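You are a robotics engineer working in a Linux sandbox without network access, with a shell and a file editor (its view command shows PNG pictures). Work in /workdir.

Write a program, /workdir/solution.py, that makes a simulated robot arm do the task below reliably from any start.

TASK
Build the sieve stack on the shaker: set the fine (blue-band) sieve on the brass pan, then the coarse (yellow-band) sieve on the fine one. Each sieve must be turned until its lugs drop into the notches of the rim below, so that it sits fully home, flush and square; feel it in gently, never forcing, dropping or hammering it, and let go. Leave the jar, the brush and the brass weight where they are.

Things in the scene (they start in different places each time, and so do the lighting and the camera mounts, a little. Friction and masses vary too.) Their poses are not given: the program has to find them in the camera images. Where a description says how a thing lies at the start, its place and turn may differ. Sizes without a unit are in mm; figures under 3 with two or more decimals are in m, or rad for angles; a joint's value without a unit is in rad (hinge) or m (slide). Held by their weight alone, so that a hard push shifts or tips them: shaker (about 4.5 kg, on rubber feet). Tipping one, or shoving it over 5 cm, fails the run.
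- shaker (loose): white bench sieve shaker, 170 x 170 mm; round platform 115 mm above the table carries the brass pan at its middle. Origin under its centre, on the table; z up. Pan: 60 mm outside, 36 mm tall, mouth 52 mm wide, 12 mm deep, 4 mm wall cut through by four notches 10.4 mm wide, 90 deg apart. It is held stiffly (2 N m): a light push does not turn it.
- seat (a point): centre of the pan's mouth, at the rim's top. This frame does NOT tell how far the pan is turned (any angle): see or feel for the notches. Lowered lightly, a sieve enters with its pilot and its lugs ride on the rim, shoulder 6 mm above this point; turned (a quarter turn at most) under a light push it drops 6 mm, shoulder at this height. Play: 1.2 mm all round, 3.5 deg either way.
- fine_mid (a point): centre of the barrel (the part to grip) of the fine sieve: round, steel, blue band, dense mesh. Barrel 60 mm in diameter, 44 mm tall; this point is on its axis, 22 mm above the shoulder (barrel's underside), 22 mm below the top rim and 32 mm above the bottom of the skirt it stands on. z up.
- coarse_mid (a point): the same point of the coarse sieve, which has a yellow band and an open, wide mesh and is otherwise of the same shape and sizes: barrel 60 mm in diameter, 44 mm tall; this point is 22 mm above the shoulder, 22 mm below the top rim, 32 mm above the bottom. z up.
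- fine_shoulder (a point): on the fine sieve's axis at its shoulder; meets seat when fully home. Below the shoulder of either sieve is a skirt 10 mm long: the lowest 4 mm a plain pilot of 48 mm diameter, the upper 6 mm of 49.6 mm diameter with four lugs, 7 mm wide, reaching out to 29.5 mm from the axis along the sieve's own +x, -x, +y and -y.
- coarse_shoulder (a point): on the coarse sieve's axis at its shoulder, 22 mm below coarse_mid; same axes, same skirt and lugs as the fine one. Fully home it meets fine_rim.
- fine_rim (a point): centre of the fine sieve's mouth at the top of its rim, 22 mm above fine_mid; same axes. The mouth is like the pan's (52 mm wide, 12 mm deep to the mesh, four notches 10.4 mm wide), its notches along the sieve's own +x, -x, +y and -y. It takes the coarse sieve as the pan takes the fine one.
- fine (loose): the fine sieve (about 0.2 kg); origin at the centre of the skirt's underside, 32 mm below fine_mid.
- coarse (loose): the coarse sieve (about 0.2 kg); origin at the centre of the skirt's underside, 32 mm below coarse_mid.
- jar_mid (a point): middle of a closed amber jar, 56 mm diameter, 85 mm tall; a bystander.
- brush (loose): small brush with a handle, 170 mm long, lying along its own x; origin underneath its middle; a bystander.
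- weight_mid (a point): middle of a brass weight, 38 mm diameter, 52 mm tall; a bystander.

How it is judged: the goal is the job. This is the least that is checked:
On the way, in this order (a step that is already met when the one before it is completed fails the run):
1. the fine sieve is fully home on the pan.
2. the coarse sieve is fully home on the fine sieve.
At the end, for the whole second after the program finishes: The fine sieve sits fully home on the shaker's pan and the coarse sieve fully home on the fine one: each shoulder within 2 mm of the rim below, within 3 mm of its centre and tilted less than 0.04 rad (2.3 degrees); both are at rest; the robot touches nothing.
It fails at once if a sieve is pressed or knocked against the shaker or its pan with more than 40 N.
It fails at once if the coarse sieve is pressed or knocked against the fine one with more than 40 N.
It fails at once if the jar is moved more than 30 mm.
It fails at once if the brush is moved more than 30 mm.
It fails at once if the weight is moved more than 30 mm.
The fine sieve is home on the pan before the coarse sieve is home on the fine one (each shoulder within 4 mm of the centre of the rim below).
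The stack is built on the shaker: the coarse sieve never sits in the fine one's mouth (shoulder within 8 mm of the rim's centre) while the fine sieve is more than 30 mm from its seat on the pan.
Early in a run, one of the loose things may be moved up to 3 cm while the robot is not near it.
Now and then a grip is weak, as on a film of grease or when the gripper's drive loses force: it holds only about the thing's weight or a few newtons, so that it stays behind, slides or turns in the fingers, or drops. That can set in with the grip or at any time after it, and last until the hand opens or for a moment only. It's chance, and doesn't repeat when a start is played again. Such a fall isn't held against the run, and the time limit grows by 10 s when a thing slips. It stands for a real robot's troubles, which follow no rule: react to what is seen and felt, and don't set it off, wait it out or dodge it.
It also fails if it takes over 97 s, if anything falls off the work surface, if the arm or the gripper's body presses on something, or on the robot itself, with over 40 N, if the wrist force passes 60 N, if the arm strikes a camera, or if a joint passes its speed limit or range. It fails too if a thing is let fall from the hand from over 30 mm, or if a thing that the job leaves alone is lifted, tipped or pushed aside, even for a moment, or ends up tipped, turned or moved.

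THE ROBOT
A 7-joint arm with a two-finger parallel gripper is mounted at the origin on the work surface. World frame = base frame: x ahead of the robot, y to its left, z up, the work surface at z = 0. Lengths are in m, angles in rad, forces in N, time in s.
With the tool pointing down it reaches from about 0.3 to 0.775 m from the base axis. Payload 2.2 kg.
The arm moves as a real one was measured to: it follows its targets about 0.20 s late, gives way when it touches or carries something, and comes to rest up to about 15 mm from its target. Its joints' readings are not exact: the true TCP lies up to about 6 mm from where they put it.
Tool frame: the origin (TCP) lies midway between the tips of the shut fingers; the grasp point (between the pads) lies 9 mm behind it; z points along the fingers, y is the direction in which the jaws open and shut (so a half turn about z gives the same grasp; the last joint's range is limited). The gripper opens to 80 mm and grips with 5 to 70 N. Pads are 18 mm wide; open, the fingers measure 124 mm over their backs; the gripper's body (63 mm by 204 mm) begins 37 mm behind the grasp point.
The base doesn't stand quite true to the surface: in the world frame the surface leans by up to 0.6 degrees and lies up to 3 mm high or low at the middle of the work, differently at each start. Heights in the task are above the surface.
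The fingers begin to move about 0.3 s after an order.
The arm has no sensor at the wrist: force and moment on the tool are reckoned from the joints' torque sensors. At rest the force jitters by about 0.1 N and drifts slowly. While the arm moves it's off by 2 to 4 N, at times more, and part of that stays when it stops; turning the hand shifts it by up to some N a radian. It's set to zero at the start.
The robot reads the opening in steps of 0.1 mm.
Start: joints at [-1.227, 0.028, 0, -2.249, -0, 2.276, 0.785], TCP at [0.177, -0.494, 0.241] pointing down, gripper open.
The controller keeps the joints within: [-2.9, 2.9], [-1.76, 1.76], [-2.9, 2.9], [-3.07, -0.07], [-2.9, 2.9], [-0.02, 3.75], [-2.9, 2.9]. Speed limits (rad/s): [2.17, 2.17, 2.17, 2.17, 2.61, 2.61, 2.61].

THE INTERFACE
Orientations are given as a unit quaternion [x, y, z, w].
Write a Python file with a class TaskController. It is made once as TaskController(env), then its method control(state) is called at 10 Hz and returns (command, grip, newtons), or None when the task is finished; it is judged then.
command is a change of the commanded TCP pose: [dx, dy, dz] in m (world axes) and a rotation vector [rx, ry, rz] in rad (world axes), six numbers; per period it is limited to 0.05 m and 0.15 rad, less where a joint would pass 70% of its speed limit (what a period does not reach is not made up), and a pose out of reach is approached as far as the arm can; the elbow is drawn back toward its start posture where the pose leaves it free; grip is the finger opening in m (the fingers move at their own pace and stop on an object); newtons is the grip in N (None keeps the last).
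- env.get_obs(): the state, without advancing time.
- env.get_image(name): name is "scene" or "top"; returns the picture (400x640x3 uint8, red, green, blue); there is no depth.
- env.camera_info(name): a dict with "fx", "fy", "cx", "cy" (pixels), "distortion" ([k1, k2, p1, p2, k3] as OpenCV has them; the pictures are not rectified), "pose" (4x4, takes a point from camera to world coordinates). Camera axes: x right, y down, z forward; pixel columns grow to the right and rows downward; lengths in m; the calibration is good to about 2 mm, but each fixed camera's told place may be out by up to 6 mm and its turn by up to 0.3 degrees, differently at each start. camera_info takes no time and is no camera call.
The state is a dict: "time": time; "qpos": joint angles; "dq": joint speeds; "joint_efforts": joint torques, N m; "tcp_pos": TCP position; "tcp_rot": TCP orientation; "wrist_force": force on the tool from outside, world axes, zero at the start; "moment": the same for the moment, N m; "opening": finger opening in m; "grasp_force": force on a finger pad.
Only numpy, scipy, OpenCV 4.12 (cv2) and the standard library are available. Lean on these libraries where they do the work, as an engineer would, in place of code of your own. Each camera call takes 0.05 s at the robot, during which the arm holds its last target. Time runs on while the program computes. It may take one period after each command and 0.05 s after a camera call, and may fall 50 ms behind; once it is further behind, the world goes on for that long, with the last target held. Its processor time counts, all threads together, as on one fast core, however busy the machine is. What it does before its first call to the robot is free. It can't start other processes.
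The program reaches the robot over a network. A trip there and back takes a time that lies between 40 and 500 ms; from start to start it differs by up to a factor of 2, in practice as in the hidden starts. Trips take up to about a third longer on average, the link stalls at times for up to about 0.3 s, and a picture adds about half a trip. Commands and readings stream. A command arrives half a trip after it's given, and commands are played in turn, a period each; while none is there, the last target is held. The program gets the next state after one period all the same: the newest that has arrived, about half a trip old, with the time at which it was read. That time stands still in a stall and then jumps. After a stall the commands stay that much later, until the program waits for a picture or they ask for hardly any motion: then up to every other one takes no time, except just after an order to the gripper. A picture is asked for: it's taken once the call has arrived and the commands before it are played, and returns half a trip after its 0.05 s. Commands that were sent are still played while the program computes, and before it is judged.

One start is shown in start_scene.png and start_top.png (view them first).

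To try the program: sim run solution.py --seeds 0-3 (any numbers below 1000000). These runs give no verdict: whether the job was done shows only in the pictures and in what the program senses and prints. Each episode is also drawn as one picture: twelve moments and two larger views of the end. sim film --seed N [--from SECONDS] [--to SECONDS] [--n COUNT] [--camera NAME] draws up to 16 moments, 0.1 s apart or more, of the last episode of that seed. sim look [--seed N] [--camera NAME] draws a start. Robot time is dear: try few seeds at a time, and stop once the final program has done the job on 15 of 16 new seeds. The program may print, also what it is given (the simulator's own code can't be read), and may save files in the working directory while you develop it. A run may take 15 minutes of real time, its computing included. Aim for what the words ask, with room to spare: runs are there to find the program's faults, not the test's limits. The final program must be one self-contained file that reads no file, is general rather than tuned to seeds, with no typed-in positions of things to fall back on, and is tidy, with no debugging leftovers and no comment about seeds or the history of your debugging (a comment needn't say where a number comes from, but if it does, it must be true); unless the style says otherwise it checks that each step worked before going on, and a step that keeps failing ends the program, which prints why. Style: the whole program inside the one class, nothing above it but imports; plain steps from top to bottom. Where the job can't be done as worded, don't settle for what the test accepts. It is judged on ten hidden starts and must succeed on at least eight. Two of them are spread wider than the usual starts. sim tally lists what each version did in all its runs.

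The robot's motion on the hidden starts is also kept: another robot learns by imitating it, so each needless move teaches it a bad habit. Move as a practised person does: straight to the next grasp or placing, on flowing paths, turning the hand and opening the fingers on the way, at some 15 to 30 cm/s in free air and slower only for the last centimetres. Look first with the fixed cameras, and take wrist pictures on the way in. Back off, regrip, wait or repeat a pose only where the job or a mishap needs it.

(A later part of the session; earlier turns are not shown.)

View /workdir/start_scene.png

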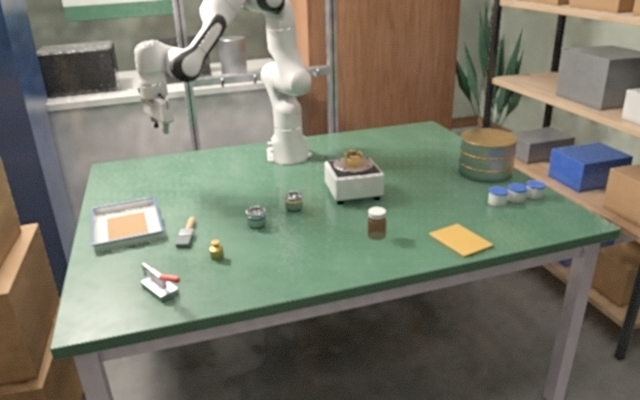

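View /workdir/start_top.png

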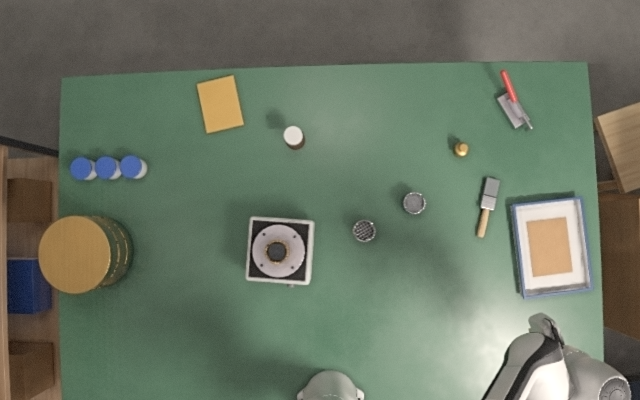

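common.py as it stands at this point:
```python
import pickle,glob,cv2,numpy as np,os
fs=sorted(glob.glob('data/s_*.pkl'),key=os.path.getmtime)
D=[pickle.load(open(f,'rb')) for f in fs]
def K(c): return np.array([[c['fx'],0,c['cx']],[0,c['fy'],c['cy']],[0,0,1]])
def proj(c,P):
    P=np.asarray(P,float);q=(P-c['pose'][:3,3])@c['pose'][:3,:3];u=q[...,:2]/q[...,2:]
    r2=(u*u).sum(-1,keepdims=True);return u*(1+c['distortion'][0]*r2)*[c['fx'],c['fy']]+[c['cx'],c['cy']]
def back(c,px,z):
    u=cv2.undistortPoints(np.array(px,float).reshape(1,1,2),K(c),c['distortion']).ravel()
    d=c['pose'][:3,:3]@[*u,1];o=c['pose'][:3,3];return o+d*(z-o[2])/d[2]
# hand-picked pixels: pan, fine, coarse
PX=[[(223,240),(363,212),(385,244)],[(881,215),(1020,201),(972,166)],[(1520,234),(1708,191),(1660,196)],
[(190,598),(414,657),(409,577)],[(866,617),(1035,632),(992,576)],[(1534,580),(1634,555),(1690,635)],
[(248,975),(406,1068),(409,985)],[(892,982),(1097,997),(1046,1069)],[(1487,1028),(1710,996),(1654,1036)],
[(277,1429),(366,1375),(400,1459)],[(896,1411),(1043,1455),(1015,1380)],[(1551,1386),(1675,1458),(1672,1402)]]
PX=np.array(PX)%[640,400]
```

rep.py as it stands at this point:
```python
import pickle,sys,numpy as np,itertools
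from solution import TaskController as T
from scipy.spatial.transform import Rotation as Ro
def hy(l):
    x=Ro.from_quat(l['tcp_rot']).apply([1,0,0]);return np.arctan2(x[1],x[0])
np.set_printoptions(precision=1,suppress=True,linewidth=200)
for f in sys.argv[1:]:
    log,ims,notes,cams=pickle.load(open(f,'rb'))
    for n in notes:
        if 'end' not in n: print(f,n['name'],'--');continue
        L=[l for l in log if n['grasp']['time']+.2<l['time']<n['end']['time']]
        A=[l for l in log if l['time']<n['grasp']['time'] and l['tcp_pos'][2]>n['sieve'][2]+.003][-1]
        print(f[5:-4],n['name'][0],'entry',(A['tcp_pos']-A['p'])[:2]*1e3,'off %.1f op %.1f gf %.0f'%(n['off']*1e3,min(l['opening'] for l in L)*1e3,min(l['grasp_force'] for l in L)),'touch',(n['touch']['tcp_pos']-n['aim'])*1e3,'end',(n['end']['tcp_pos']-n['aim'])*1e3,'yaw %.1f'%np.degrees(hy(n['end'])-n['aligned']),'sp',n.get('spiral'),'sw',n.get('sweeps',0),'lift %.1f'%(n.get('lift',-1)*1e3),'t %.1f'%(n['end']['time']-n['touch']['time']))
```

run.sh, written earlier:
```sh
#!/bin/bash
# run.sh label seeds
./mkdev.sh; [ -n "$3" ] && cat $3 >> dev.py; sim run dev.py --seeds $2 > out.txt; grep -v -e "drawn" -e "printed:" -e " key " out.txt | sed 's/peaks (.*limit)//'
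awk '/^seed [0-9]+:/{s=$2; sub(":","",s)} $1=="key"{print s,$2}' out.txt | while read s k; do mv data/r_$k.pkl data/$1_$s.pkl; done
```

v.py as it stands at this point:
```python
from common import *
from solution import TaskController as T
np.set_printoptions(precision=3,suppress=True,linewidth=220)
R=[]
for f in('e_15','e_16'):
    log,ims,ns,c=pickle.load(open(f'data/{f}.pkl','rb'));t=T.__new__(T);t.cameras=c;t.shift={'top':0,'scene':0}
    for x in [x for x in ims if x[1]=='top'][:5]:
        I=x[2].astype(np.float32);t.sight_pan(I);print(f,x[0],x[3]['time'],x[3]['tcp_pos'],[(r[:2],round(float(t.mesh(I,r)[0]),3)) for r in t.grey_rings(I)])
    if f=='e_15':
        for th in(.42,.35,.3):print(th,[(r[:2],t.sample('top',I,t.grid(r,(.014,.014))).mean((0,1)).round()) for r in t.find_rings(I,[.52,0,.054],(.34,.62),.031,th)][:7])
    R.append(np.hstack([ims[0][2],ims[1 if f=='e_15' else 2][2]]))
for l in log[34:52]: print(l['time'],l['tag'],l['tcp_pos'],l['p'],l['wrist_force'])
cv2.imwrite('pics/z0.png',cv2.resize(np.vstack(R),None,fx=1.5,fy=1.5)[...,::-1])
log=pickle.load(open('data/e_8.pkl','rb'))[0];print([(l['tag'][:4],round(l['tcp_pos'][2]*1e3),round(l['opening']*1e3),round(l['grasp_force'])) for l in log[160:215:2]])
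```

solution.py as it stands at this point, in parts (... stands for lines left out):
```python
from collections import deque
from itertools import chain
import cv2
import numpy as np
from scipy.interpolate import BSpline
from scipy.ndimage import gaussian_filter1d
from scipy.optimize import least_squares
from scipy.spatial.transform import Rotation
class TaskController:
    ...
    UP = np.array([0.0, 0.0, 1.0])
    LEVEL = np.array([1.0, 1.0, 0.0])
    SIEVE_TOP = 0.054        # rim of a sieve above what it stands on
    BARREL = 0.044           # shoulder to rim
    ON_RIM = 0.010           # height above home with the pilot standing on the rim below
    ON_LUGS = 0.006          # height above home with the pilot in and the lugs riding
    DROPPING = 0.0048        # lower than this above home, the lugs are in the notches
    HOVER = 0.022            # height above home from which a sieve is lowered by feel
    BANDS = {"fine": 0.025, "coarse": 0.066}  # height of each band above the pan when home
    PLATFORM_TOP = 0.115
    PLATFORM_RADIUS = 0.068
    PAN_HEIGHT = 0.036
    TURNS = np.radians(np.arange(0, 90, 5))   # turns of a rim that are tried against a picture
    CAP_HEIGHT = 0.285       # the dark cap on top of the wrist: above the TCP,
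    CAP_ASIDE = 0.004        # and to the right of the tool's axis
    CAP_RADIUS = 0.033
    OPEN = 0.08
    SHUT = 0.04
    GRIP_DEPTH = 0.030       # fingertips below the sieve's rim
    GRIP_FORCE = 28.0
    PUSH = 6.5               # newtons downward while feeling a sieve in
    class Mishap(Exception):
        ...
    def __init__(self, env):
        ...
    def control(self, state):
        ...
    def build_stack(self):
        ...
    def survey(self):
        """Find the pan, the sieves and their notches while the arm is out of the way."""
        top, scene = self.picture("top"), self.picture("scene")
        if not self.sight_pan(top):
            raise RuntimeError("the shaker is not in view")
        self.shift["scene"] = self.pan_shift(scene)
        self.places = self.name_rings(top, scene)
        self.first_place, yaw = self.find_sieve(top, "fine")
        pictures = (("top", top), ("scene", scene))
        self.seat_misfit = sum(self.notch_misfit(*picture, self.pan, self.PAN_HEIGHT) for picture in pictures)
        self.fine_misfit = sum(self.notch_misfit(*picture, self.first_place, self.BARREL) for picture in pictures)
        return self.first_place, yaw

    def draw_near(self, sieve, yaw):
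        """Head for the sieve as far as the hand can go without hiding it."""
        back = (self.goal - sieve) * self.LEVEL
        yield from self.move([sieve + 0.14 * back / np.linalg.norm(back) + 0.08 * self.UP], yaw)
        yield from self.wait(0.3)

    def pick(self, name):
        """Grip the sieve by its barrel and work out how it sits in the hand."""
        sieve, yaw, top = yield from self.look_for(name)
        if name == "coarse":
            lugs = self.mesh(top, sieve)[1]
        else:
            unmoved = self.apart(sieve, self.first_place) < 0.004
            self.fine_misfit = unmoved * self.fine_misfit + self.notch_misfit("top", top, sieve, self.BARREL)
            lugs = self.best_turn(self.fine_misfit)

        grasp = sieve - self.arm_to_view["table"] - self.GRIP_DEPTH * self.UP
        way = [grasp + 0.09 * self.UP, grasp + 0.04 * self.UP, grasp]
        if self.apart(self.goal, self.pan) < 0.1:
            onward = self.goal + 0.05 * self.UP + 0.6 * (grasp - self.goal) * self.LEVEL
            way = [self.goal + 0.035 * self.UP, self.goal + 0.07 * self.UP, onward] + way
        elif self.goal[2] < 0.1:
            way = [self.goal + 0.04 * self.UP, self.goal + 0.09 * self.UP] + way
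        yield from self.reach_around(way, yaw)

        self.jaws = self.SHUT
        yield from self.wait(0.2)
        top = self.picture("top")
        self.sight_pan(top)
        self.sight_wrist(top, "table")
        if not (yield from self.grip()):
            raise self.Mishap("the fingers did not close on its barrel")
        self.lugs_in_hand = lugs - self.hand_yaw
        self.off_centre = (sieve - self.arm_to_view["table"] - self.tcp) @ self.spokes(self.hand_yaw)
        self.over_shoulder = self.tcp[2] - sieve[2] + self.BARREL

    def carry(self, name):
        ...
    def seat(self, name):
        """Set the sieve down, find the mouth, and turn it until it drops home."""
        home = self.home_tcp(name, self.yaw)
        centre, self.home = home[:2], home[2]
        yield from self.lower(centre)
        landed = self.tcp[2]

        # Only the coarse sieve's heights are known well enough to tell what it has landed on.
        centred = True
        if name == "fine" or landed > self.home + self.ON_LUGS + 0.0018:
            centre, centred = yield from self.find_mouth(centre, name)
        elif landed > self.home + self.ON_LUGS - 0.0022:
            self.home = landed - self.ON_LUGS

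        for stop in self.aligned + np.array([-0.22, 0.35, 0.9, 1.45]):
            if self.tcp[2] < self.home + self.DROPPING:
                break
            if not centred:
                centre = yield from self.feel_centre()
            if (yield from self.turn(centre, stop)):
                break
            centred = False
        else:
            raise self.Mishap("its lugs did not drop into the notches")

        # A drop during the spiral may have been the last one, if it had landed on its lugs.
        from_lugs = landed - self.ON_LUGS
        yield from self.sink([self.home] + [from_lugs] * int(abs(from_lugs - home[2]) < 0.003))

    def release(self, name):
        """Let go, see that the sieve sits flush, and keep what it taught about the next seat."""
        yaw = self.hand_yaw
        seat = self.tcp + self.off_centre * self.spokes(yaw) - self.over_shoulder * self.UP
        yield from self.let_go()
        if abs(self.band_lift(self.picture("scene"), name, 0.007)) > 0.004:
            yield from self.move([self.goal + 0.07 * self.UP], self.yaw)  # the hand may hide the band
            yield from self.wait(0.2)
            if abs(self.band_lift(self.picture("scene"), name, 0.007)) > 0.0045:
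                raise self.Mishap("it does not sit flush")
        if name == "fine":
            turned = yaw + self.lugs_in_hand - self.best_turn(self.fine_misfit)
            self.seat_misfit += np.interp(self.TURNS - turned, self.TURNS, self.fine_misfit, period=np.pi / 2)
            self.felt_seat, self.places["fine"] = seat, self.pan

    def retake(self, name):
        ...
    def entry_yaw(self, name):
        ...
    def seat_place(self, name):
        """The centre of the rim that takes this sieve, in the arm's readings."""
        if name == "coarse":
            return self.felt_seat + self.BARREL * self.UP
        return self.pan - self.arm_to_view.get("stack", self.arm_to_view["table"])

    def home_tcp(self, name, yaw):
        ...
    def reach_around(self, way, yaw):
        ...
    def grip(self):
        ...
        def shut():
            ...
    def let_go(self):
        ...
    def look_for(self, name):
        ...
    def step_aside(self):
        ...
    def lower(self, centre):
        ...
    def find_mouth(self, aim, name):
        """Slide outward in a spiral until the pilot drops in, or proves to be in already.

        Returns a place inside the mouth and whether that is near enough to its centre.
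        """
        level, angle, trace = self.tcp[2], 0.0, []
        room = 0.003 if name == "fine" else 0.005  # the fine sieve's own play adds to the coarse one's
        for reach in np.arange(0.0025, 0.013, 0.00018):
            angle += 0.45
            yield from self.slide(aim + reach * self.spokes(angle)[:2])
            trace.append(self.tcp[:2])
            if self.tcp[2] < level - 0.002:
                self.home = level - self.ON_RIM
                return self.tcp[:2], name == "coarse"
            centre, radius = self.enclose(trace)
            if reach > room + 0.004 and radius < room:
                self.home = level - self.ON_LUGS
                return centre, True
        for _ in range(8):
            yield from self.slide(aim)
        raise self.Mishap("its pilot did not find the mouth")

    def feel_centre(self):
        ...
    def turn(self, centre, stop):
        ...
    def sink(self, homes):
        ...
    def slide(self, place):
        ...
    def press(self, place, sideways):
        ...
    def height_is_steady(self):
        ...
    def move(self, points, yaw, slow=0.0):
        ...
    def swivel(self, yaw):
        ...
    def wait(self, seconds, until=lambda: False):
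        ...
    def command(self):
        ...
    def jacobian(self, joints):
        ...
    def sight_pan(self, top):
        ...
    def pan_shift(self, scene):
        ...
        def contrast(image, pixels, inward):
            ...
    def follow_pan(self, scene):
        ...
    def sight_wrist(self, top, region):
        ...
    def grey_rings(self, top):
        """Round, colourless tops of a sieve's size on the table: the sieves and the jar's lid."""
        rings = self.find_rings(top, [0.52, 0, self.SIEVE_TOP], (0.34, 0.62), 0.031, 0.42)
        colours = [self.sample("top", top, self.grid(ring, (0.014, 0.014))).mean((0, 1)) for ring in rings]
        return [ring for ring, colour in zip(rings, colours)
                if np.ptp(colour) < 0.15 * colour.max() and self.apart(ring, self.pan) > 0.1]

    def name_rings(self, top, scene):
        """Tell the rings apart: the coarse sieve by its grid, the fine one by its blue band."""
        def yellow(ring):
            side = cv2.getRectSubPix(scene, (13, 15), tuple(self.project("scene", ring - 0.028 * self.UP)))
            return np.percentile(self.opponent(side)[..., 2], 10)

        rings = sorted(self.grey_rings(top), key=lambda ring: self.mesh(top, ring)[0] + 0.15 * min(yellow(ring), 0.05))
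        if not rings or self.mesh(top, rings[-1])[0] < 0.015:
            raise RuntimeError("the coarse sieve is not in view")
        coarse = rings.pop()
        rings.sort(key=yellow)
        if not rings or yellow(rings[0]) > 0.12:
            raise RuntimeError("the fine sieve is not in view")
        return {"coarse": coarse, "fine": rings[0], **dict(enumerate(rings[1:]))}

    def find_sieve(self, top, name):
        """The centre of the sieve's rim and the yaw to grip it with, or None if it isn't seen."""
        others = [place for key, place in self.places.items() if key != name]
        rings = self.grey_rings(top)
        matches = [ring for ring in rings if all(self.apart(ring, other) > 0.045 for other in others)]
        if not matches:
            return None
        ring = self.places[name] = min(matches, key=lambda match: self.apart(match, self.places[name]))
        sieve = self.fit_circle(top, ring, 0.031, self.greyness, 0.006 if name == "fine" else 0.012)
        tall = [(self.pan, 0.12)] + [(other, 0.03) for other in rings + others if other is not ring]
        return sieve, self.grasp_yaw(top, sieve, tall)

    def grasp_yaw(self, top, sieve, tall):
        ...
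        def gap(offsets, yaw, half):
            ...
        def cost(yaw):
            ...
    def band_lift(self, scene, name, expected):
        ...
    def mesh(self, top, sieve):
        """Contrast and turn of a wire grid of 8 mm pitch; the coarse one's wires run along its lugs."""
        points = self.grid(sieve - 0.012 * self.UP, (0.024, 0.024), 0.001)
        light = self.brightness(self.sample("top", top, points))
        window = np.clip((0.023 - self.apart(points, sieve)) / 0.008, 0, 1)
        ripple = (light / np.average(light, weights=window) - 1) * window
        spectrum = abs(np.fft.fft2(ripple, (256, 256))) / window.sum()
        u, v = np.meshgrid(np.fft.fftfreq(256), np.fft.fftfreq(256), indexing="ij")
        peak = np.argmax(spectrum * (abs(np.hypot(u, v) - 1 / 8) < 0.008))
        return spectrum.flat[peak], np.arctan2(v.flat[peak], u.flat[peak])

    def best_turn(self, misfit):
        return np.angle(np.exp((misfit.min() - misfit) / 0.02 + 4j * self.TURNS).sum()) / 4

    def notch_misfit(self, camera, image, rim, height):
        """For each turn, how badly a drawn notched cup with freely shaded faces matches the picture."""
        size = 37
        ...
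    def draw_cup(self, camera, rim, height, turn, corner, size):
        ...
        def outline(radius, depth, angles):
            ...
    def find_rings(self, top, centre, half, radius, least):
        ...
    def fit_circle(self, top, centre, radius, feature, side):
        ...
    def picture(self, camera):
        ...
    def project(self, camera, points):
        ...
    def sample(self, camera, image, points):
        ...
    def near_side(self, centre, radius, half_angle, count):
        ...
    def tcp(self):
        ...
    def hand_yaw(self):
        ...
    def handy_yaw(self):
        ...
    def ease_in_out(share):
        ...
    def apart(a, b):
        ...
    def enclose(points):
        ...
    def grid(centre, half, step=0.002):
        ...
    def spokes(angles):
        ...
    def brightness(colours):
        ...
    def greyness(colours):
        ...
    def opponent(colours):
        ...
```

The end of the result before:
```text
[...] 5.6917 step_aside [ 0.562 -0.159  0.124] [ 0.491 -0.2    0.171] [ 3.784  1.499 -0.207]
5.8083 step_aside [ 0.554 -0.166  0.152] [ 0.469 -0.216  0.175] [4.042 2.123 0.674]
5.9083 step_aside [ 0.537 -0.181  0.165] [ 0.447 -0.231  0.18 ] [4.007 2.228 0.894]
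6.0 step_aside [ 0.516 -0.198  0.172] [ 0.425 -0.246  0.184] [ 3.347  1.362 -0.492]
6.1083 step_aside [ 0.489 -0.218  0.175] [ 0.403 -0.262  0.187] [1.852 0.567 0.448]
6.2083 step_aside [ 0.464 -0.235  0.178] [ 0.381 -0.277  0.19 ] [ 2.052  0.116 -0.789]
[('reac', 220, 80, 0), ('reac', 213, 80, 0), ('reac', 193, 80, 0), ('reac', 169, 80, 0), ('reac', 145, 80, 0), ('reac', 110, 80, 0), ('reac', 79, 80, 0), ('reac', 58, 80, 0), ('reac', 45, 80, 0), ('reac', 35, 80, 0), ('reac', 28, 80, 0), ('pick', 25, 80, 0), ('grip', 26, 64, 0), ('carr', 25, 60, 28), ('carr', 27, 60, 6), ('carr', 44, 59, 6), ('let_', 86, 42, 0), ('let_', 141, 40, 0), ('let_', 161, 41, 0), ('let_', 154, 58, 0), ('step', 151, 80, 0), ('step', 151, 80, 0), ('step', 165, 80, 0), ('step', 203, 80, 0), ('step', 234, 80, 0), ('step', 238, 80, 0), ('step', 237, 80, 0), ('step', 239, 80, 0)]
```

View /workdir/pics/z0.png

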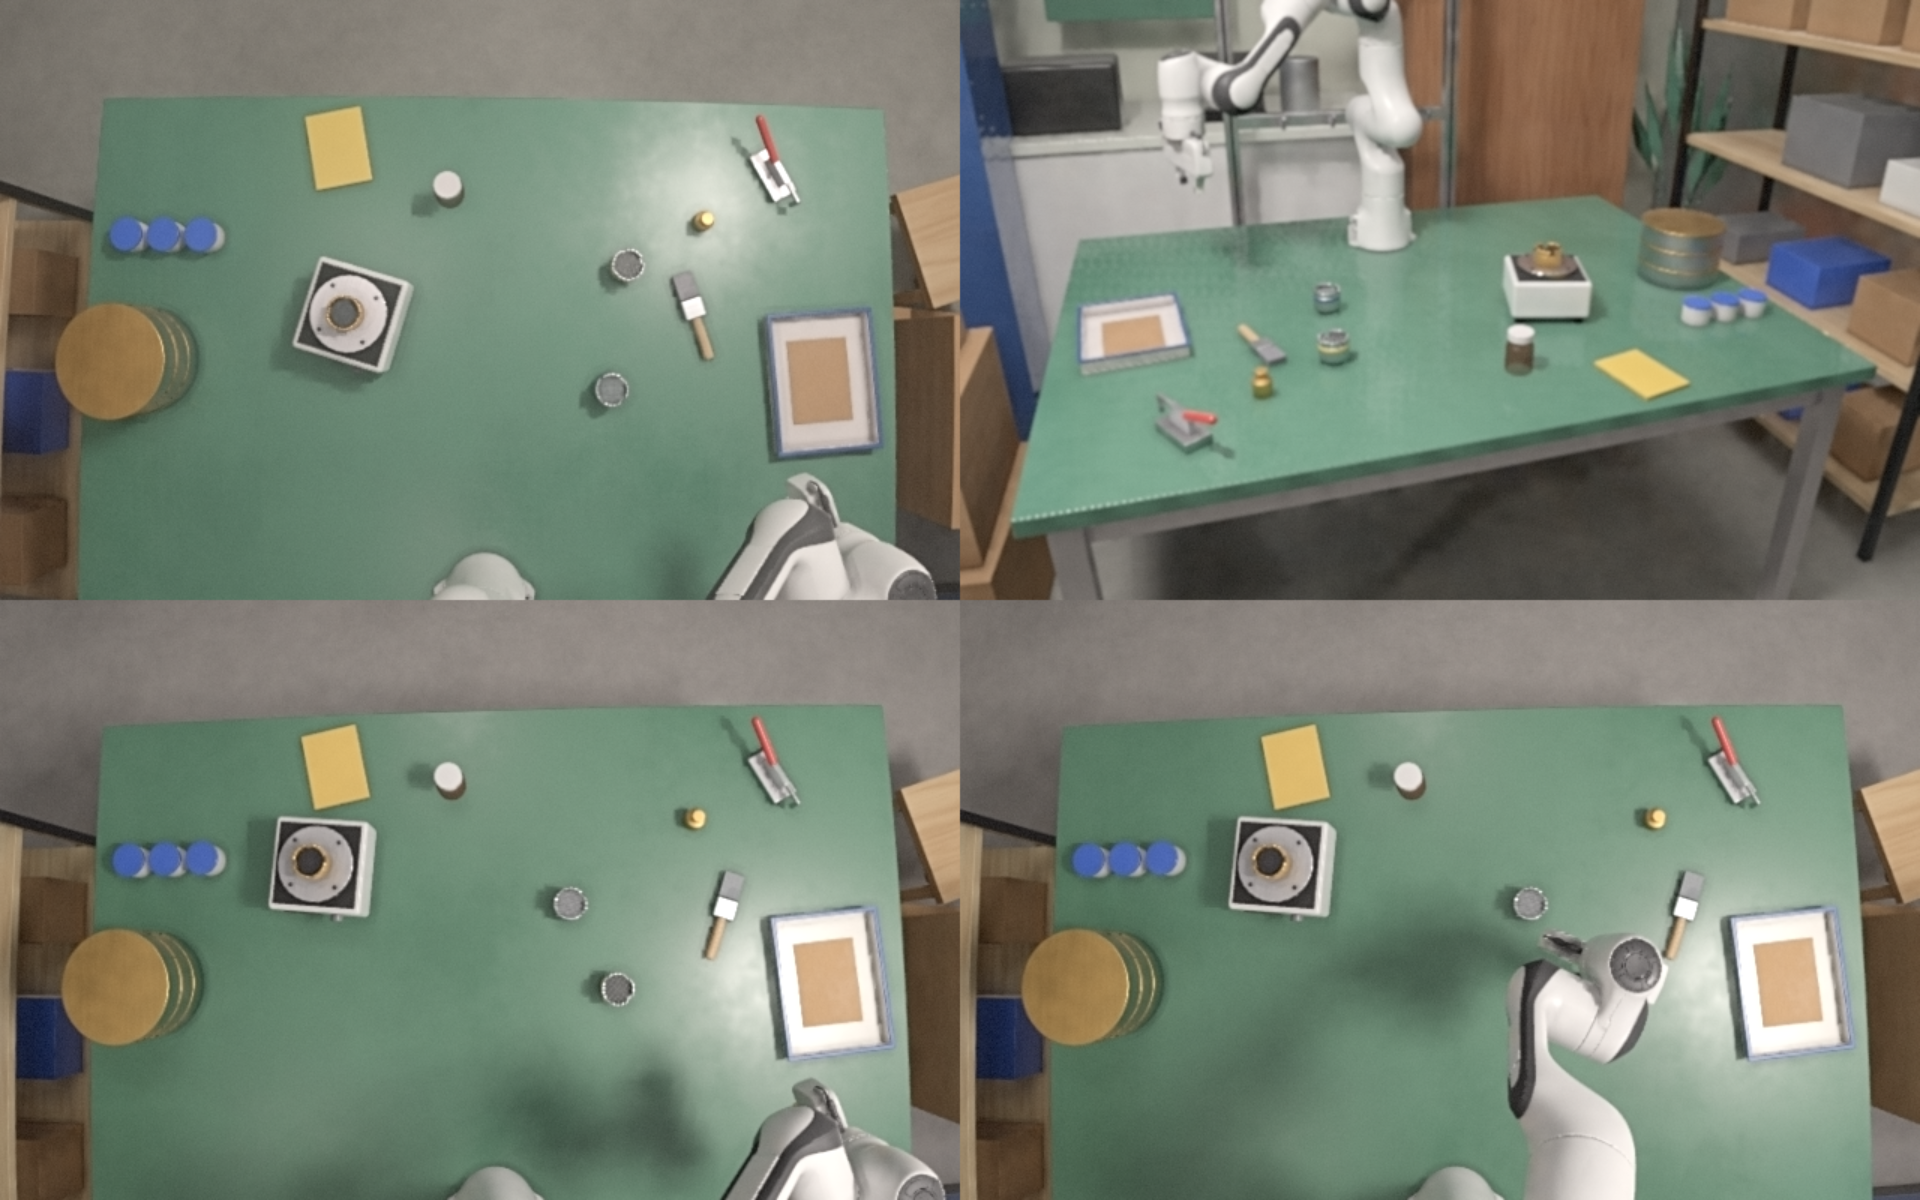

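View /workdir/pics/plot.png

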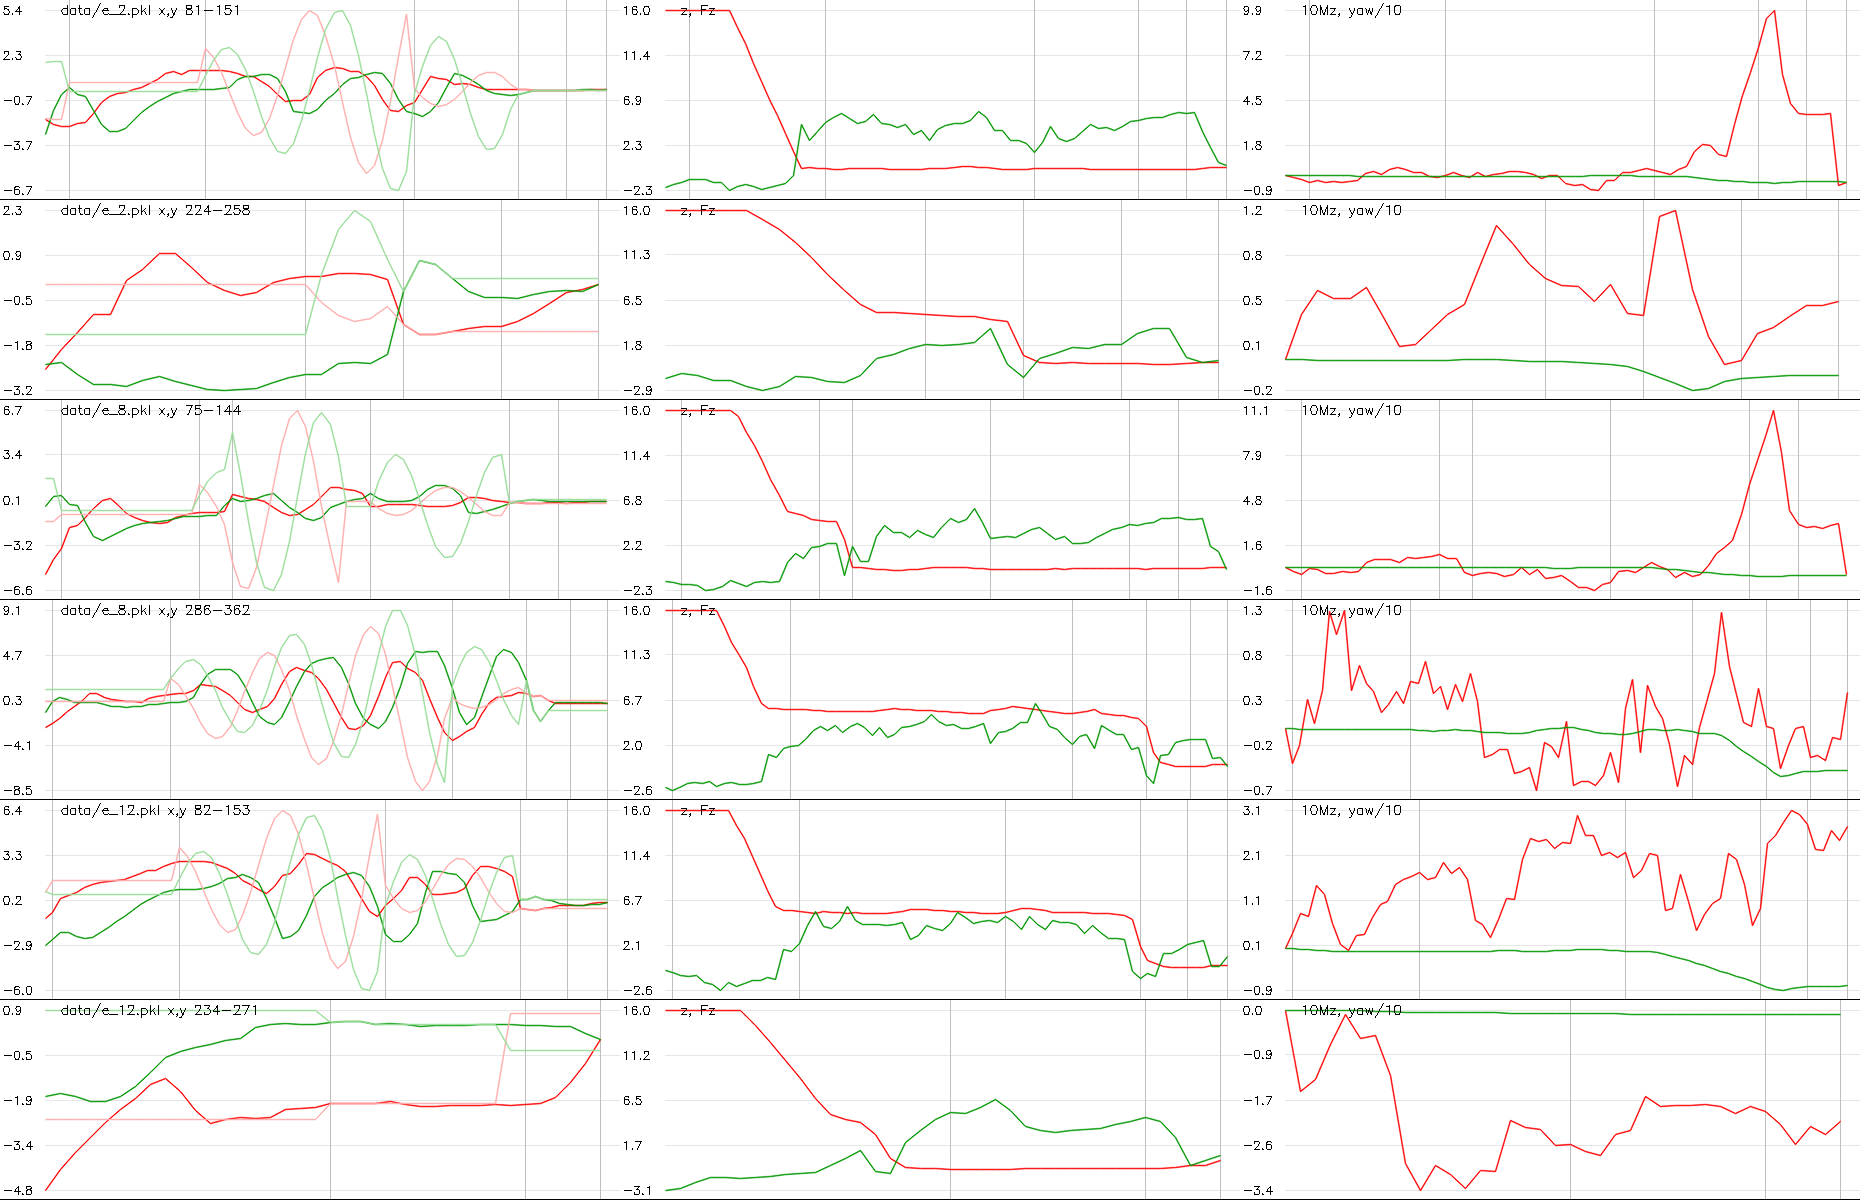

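```bash
cd /workdir; cp solution.py v5.py; cat > ed.py <<'E'
s=open('v5.py').read()
def cut(a,b,new):
    global s
    i=s.index(a);j=s.index(b,i);s=s[:i]+new+s[j:]
def rep(a,b):
    global s
    assert a in s,a
    s=s.replace(a,b)
cut('        self.first_place, yaw =',"    def draw_near",'''        self.seat_misfit = self.notch_misfit("top", top, self.pan, self.PAN_HEIGHT)
        self.seat_misfit += self.notch_misfit("scene", scene, self.pan, self.PAN_HEIGHT)
        self.sightings = {}
        for name in ("coarse", "fine"):
            sieve, yaw = self.find_sieve(top, name)
            self.sightings[name] = sieve, self.notch_misfit("scene", scene, sieve, self.BARREL)
            self.sight_lugs(top, name, sieve)
        return sieve, yaw

''')
cut('        if name == "coarse":\n            lugs',"\n        grasp = sieve","        lugs = self.sight_lugs(top, name, sieve)\n")
rep("            turned = yaw + self.lugs_in_hand",'            misfit = self.sightings["fine"][1]\n            turned = yaw + self.lugs_in_hand');rep("self.fine_misfit","misfit")
cut("    def name_rings","    def find_sieve",'''    def name_rings(self, top, scene):
        """Tell the rings apart by their sides: blue band, yellow band on steel, amber throughout."""
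        def yellow(ring):
            side = cv2.getRectSubPix(scene, (13, 15), tuple(self.project("scene", ring - 0.028 * self.UP)))
            return np.percentile(self.opponent(side)[..., 2], 10)

        def grid(ring):
            return self.grid_contrast(top, ring).max()

        rings = sorted(self.grey_rings(top), key=lambda ring: yellow(ring) - grid(ring))
        if len(rings) < 2 or yellow(rings[1]) - grid(rings[1]) > 0.2:
            raise RuntimeError("the two sieves are not both in view")
        fine, coarse = sorted(rings[:2], key=lambda ring: yellow(ring) + grid(ring))
        return {"fine": fine, "coarse": coarse, **dict(enumerate(rings[2:]))}

''')
cut("    def mesh(","        points = self.grid(sieve - 0.012",'''    def sight_lugs(self, top, name, sieve):
        """The turn of the sieve's lugs, from every picture taken since it last moved."""
        place, earlier = self.sightings[name]
        misfit = self.notch_misfit("top", top, sieve, self.BARREL)
        if name == "coarse":
            misfit -= 8 * self.grid_contrast(top, sieve)
        if self.apart(sieve, place) < 0.003:
            misfit += earlier
        self.sightings[name] = sieve, misfit
        return self.best_turn(misfit)

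    def grid_contrast(self, top, sieve):
        """For each turn, how clearly the coarse mesh shows: wires 8 mm apart, in line with the lugs."""
''')
cut("        spectrum = abs(np.fft","    def best_turn",'''        phases = points @ self.spokes(np.r_[self.TURNS, self.TURNS + np.pi / 2]).T * 2 * np.pi / 0.008
        return abs(np.tensordot(ripple, np.exp(1j * phases))).reshape(2, -1).mean(0) / window.sum()

''')
cut("        # Only the coarse sieve's heights","        for stop in",'''        # The height tells whether it went straight home. It tells rim from lugs only for the
        # coarse sieve, whose seat has been felt before.
        centred = True
        if landed > self.home + (0.0028 if name == "fine" else self.ON_LUGS + 0.0022):
            centre, centred = yield from self.find_mouth(centre, name)
        elif landed > self.home + self.ON_LUGS - 0.0025:
            self.home = landed - self.ON_LUGS

''')
cut("\n        # A drop during the spiral","    def release",'''        possible = landed - np.array([self.ON_LUGS, self.ON_RIM])
        yield from self.sink([self.home, *possible[abs(possible - home[2]) < 0.003]])

''')
rep("                self.home = level - self.ON_RIM\n","                was_on_lugs = level < self.home + self.ON_LUGS + 0.001\n                self.home = level - (self.ON_LUGS if was_on_lugs else self.ON_RIM)\n")
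rep("> 0.0045:","> 0.005:")
open('solution.py','w').write(s)
E
python3 ed.py
cat > v.py <<'E'
from common import *
from solution import TaskController as T
from scipy.spatial.transform import Rotation as Ro
np.set_printoptions(precision=3,suppress=True,linewidth=220)
for f in sorted(glob.glob('data/[cde]_*.pkl')):
    log,ims,ns,c=pickle.load(open(f,'rb'));t=T.__new__(T);t.cameras=c;t.shift={'top':0,'scene':0};it=iter(ims);t.picture=lambda c:next(it)[2].astype(np.float32)
    t.survey();top=ims[0][2].astype(np.float32);g=t.grid_contrast(top,t.places['coarse'])
    y=[np.percentile(t.opponent(cv2.getRectSubPix(ims[1][2].astype(np.float32),(13,15),tuple(t.project('scene',r-.028*t.UP))))[...,2],10) for r in t.places.values()]
    print(f,np.array(y),[round(float(t.apart(n['sieve'],t.places[n['name']])*1e3)) for n in ns],round(g.max(),3),g.argmax()*5,round(np.degrees(t.best_turn(t.sightings['coarse'][1]))%90))
E
python3 v.py
cat > inj1.py <<'E'
Logged=TaskController
class TaskController(Logged):
    done=()
    def seat(s,name):
        if name not in s.done:   # leave it off-centre on the rim so that it tips into the mouth
            s.done+=(name,);h=s.home_tcp(name,s.yaw);s.home=h[2];a=s.pan[0]*1e4+len(s.done)*2
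            yield from s.lower(h[:2]+.007*np.array([np.cos(a),np.sin(a)]));raise s.Mishap('INJECTED')
        yield from super().seat(name)
    def retake(s,name):
        s.picture('scene');return (yield from super().retake(name))
E
./run.sh f 15,0,4,8 inj1.py; python3 rep.py data/f_*.pkl; python3 pc.py data/f_*.pkl
```

View /workdir/pics/z0.png

```text
data/c_0.pkl [-0.111  0.047  0.271] [2, 1] 0.05 60 61
data/c_1.pkl [-0.116  0.05   0.4  ] [20, 1] 0.043 30 30
data/c_2.pkl [-0.076  0.081  0.524] [1] 0.058 70 68
data/c_3.pkl [-0.163  0.093  0.383] [0, 1] 0.038 75 75
data/c_4.pkl [-0.053  0.075  0.429] [1, 2] 0.04 65 66
data/d_10.pkl [-0.117  0.028  0.254] [2, 16] 0.027 30 25
data/d_11.pkl [-0.068  0.052  0.545] [22, 1] 0.05 50 50
data/d_2.pkl [-0.076  0.081  0.524] [1, 3] 0.058 70 68
data/d_5.pkl [-0.164  0.026  0.326] [2, 4] 0.028 65 65
data/d_6.pkl [-0.033  0.084  0.363] [1, 1] 0.048 20 20
data/d_7.pkl [-0.201  0.084  0.427] [2, 23] 0.041 80 80
data/d_8.pkl [-0.075  0.015  0.368] [17] 0.041 70 72
data/d_9.pkl [-0.118  0.041  0.404] [24, 2] 0.049 0 90
data/e_12.pkl [-0.063  0.073  0.505] [1, 0] 0.042 35 35
data/e_13.pkl [-0.069  0.048  0.319] [1, 31] 0.049 35 37
data/e_14.pkl [-0.132  0.075  0.468] [1, 17] 0.048 50 50
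data/e_15.pkl [-0.139  0.025  0.321] [] 0.006 20 17
data/e_16.pkl [-0.099  0.064  0.505] [31, 1] 0.014 50 50
data/e_2.pkl [-0.076  0.081  0.524] [0, 3] 0.058 70 68
data/e_7.pkl [-0.201  0.084  0.427] [2, 23] 0.041 80 80
data/e_8.pkl [-0.075  0.015  0.368] [17, 2, 5] 0.041 70 72
seed 15: ran (23.42 s, 1.02 s of it while the program computed)
  : {'wrist_N': 6.29, 'joint_speed': 0.45}
    Trouble with the fine sieve: INJECTED
    Stopped: the top camera does not show the wrist and the fine sieve upright on the table
seed 0: ran (48.46 s, 1.29 s of it while the program computed)
  : {'wrist_N': 12.7, 'joint_speed': 0.49}
    Trouble with the fine sieve: a finger came down on something
    Trouble with the fine sieve: INJECTED
    Trouble with the coarse sieve: INJECTED
    Stopped: the top camera does not show the wrist and the coarse sieve upright on the table
seed 4: ran (21.97 s, 0.97 s of it while the program computed)
  : {'wrist_N': 4.68, 'joint_speed': 0.29}
    Trouble with the fine sieve: INJECTED
    Stopped: the top camera does not show the wrist and the fine sieve upright on the table
seed 8: ran (26.89 s, 0.93 s of it while the program computed)
  : {'wrist_N': 5.64, 'joint_speed': 0.52}
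    Trouble with the fine sieve: INJECTED
    Stopped: the top camera does not show the wrist and the fine sieve upright on the table
4 run
f_0 f entry [-2.1  2.7] off -0.5 op 59.5 gf 0 touch [0.3 1.7 9.9] end [-1.4 -0.3  1.1] yaw 7.8 sp 11 sw 1 lift 0.5 t 2.1
data/f_0.pkl coarse --
data/f_15.pkl fine --
data/f_4.pkl fine --
data/f_8.pkl fine --
```

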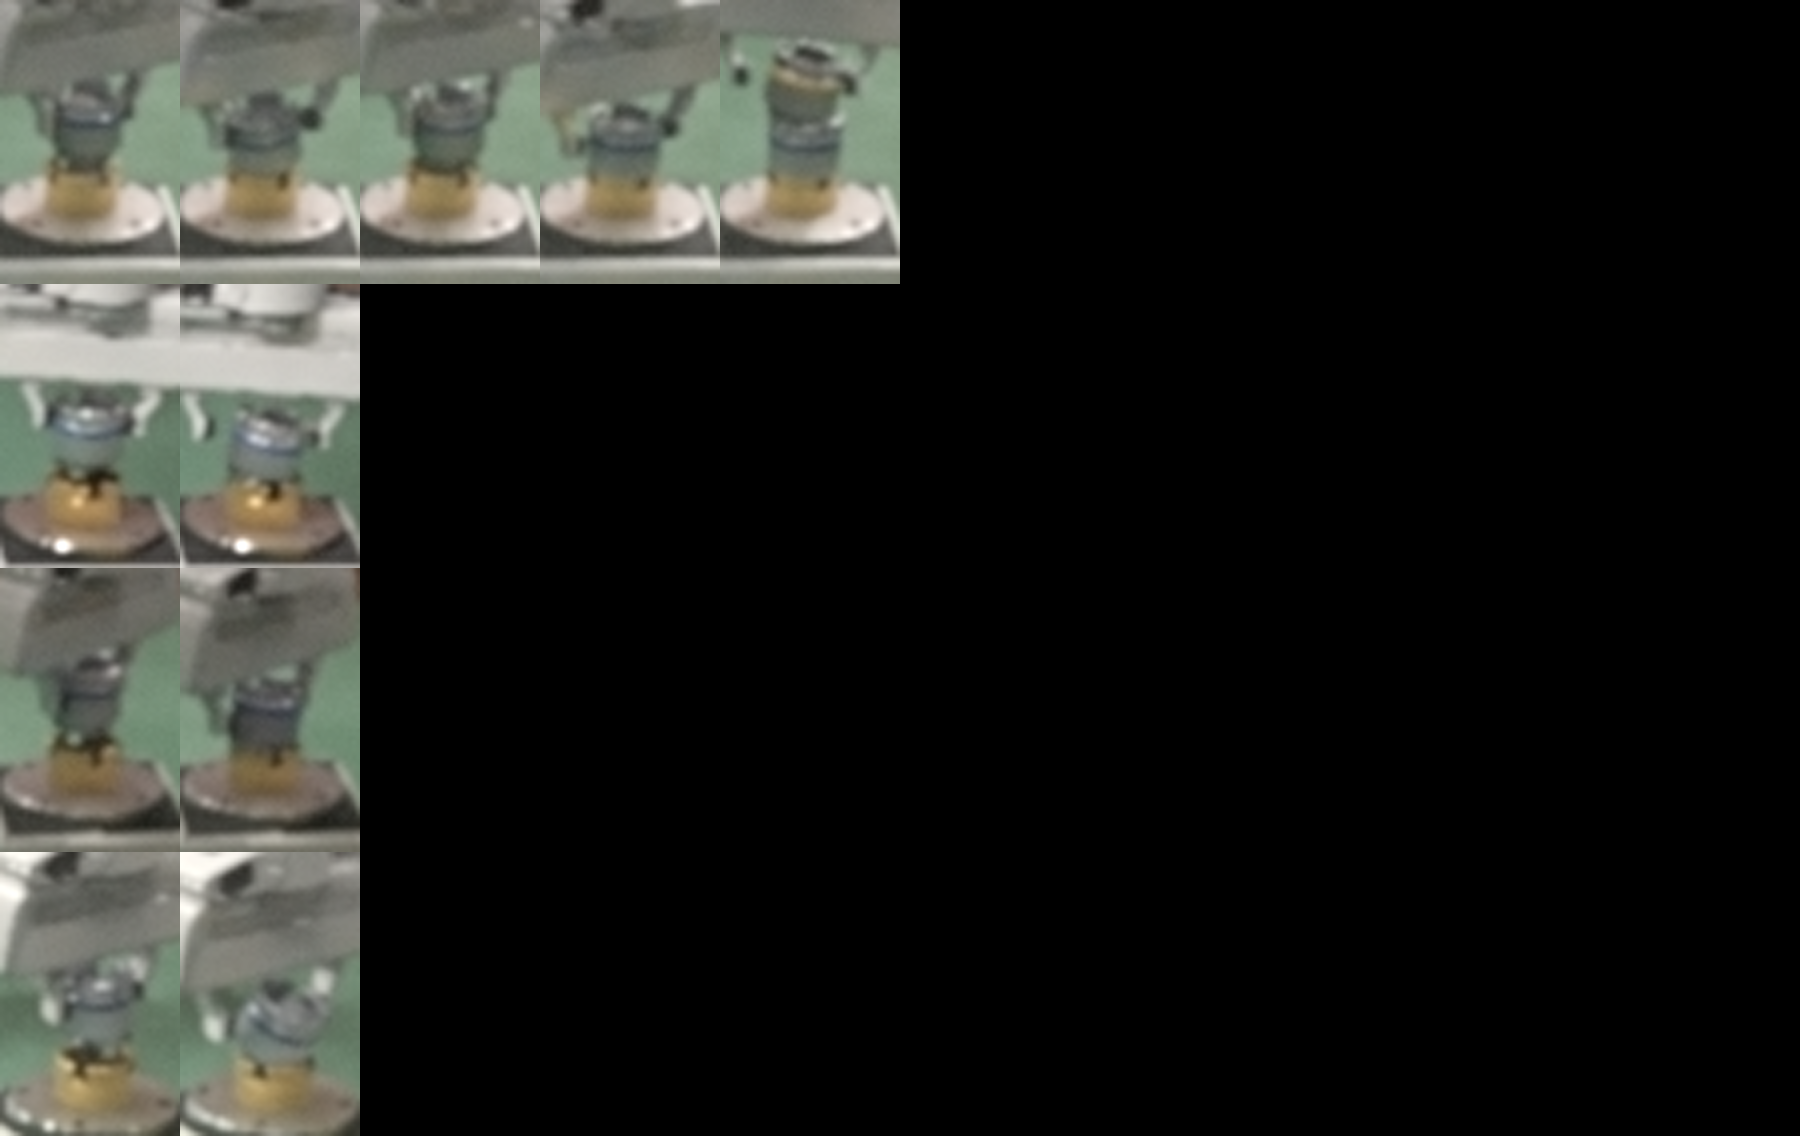

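```bash
cd /workdir; cat > v.py <<'E'
from common import *
import sys
from solution import TaskController as T
np.set_printoptions(precision=3,suppress=True,linewidth=220)
R=[]
for f in sys.argv[1:]:
    log,ims,ns,c=pickle.load(open(f,'rb'));t=T.__new__(T);t.cameras=c;t.shift={'top':0,'scene':0}
    i=[x[4] for x in ims if x[0]=='retake'][-1]
    print(f,' '.join('%s:%.0f/%.0f'%(l['tag'][:2],l['opening']*1e3,l['grasp_force']) for l in log[i:i+70:2]))
    R.append(cv2.resize(cv2.getRectSubPix(ims[-1][2],(121,121),tuple(t.project('top',ns[0]['pan']))),None,fx=3,fy=3,interpolation=cv2.INTER_CUBIC))
cv2.imwrite('pics/z0.png',np.hstack(R)[...,::-1])
for f in('f_0','c_0','e_16'):
    log,ims,ns,c=pickle.load(open(f'data/{f}.pkl','rb'));t.cameras=c
    for x in [x for x in ims if x[1]=='top'][:4]:
        I=x[2].astype(np.float32);t.sight_pan(I);print(f,x[0],x[3]['time'],x[3]['tcp_pos'],[r[:2] for r in t.grey_rings(I)])
    print([(l['time'],l['tcp_pos']) for l in log[23:36:3]])
E
python3 v.py data/f_*.pkl | sed 's/array//g'
```

View /workdir/pics/z0.png

```text
data/f_0.pkl re:65/0 re:80/0 gr:80/1 gr:80/1 gr:80/1 gr:68/3 gr:66/25 gr:66/25 gr:66/25 gr:66/25 gr:66/25 gr:66/25 st:66/25 st:66/25 st:67/10 st:79/0 st:80/0 st:80/0 st:80/0 st:80/0 st:80/0 st:80/0 st:80/0 st:80/0 st:80/0 st:80/0 st:80/0 st:80/0 st:80/0 st:80/0 st:80/0 st:80/0 st:80/0 st:80/0 st:80/0
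data/f_15.pkl re:67/0 re:80/0 re:80/1 re:80/1 re:80/1 re:80/1 re:80/1 gr:80/1 gr:80/1 gr:80/1 gr:70/26 gr:70/26 gr:70/26 gr:70/26 gr:70/26 gr:70/26 gr:70/26 st:70/26 st:70/26 st:70/25 st:79/0 st:80/0 st:80/0 st:80/0 st:80/0 st:80/0 st:80/0 st:80/0 st:80/0 st:80/0 st:80/0 st:80/0 st:80/0 st:80/0 st:80/0
data/f_4.pkl re:67/0 re:80/0 gr:80/0 gr:80/0 gr:79/0 gr:66/26 gr:66/26 gr:66/26 gr:66/26 gr:66/26 gr:66/26 gr:66/26 st:66/26 st:66/27 st:75/0 st:80/0 st:80/0 st:80/0 st:80/0 st:80/0 st:80/0 st:80/0 st:80/0 st:80/0 st:80/0 st:80/0 st:80/0 st:80/0 st:80/0 st:80/0 st:80/0 st:80/0 st:80/0 st:80/0 st:80/0
data/f_8.pkl re:64/0 re:80/0 gr:80/0 gr:80/0 gr:70/0 gr:61/26 gr:61/26 gr:61/26 gr:61/26 gr:61/26 gr:61/26 gr:61/26 le:61/26 le:61/26 sw:67/0 sw:80/0 sw:80/0 sw:80/0 sw:80/0 sw:80/0 sw:80/1 sw:80/1 sw:80/1 sw:80/1 gr:80/1 gr:80/1 gr:80/1 gr:66/1 gr:63/26 gr:63/26 gr:63/26 gr:63/26 gr:63/26 gr:63/26 le:63/26
f_0 survey 0.1333 [ 0.177 -0.494  0.24 ] [([0.722, 0.058]), ([ 0.648, -0.042]), ([ 0.552, -0.17 ])]
f_0 look_for 3.1917 [ 0.446 -0.262  0.134] [([0.722, 0.058]), ([ 0.648, -0.042]), ([ 0.552, -0.17 ])]
f_0 look_for 5.4333 [ 0.548 -0.176  0.044] [([0.722, 0.058]), ([ 0.648, -0.042])]
f_0 look_for 8.05 [ 0.295 -0.343  0.202] [([0.722, 0.058]), ([ 0.648, -0.042]), ([ 0.564, -0.16 ]), ([ 0.264, -0.322])]
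[(3.4417, ([ 0.446, -0.264,  0.134])), (3.7417, ([ 0.449, -0.26 ,  0.134])), (4.0417, ([ 0.484, -0.227,  0.129])), (4.3417, ([ 0.534, -0.178,  0.108])), (4.6417, ([ 0.544, -0.172,  0.068]))]
c_0 build_stack 0.1333 [ 0.177 -0.494  0.24 ] [([0.722, 0.058]), ([ 0.648, -0.042]), ([ 0.552, -0.17 ])]
c_0 draw_near 2.8083 [ 0.446 -0.26   0.135] [([0.722, 0.058]), ([ 0.648, -0.042]), ([ 0.552, -0.17 ])]
c_0 pick 5.3 [ 0.55  -0.171  0.025] [([0.722, 0.058]), ([ 0.648, -0.042])]
c_0 carry 8.7083 [0.513 0.189 0.187] [([0.72 , 0.058]), ([ 0.648, -0.042])]
[(3.225, ([ 0.447, -0.262,  0.134])), (3.5167, ([ 0.47 , -0.24 ,  0.132])), (3.8167, ([ 0.522, -0.189,  0.119])), (4.1167, ([ 0.549, -0.164,  0.083])), (4.4083, ([ 0.548, -0.17 ,  0.052]))]
e_16 survey 0.1167 [ 0.177 -0.494  0.24 ] [([ 0.396, -0.236]), ([ 0.556, -0.154]), ([0.796, 0.066])]
e_16 look_for 2.9417 [ 0.451 -0.247  0.134] [([ 0.556, -0.154]), ([0.796, 0.066])]
e_16 look_for 4.8167 [ 0.559 -0.153  0.046] [([ 0.396, -0.236]), ([0.794, 0.066])]
e_16 look_for 7.4 [ 0.309 -0.33   0.202] [([ 0.56 , -0.124]), ([ 0.396, -0.236]), ([0.796, 0.066])]
[(3.1583, ([ 0.451, -0.248,  0.134])), (3.4667, ([ 0.457, -0.243,  0.134])), (3.7667, ([ 0.496, -0.204,  0.128])), (4.0667, ([ 0.546, -0.154,  0.107])), (4.375, ([ 0.555, -0.15 ,  0.066]))]
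```

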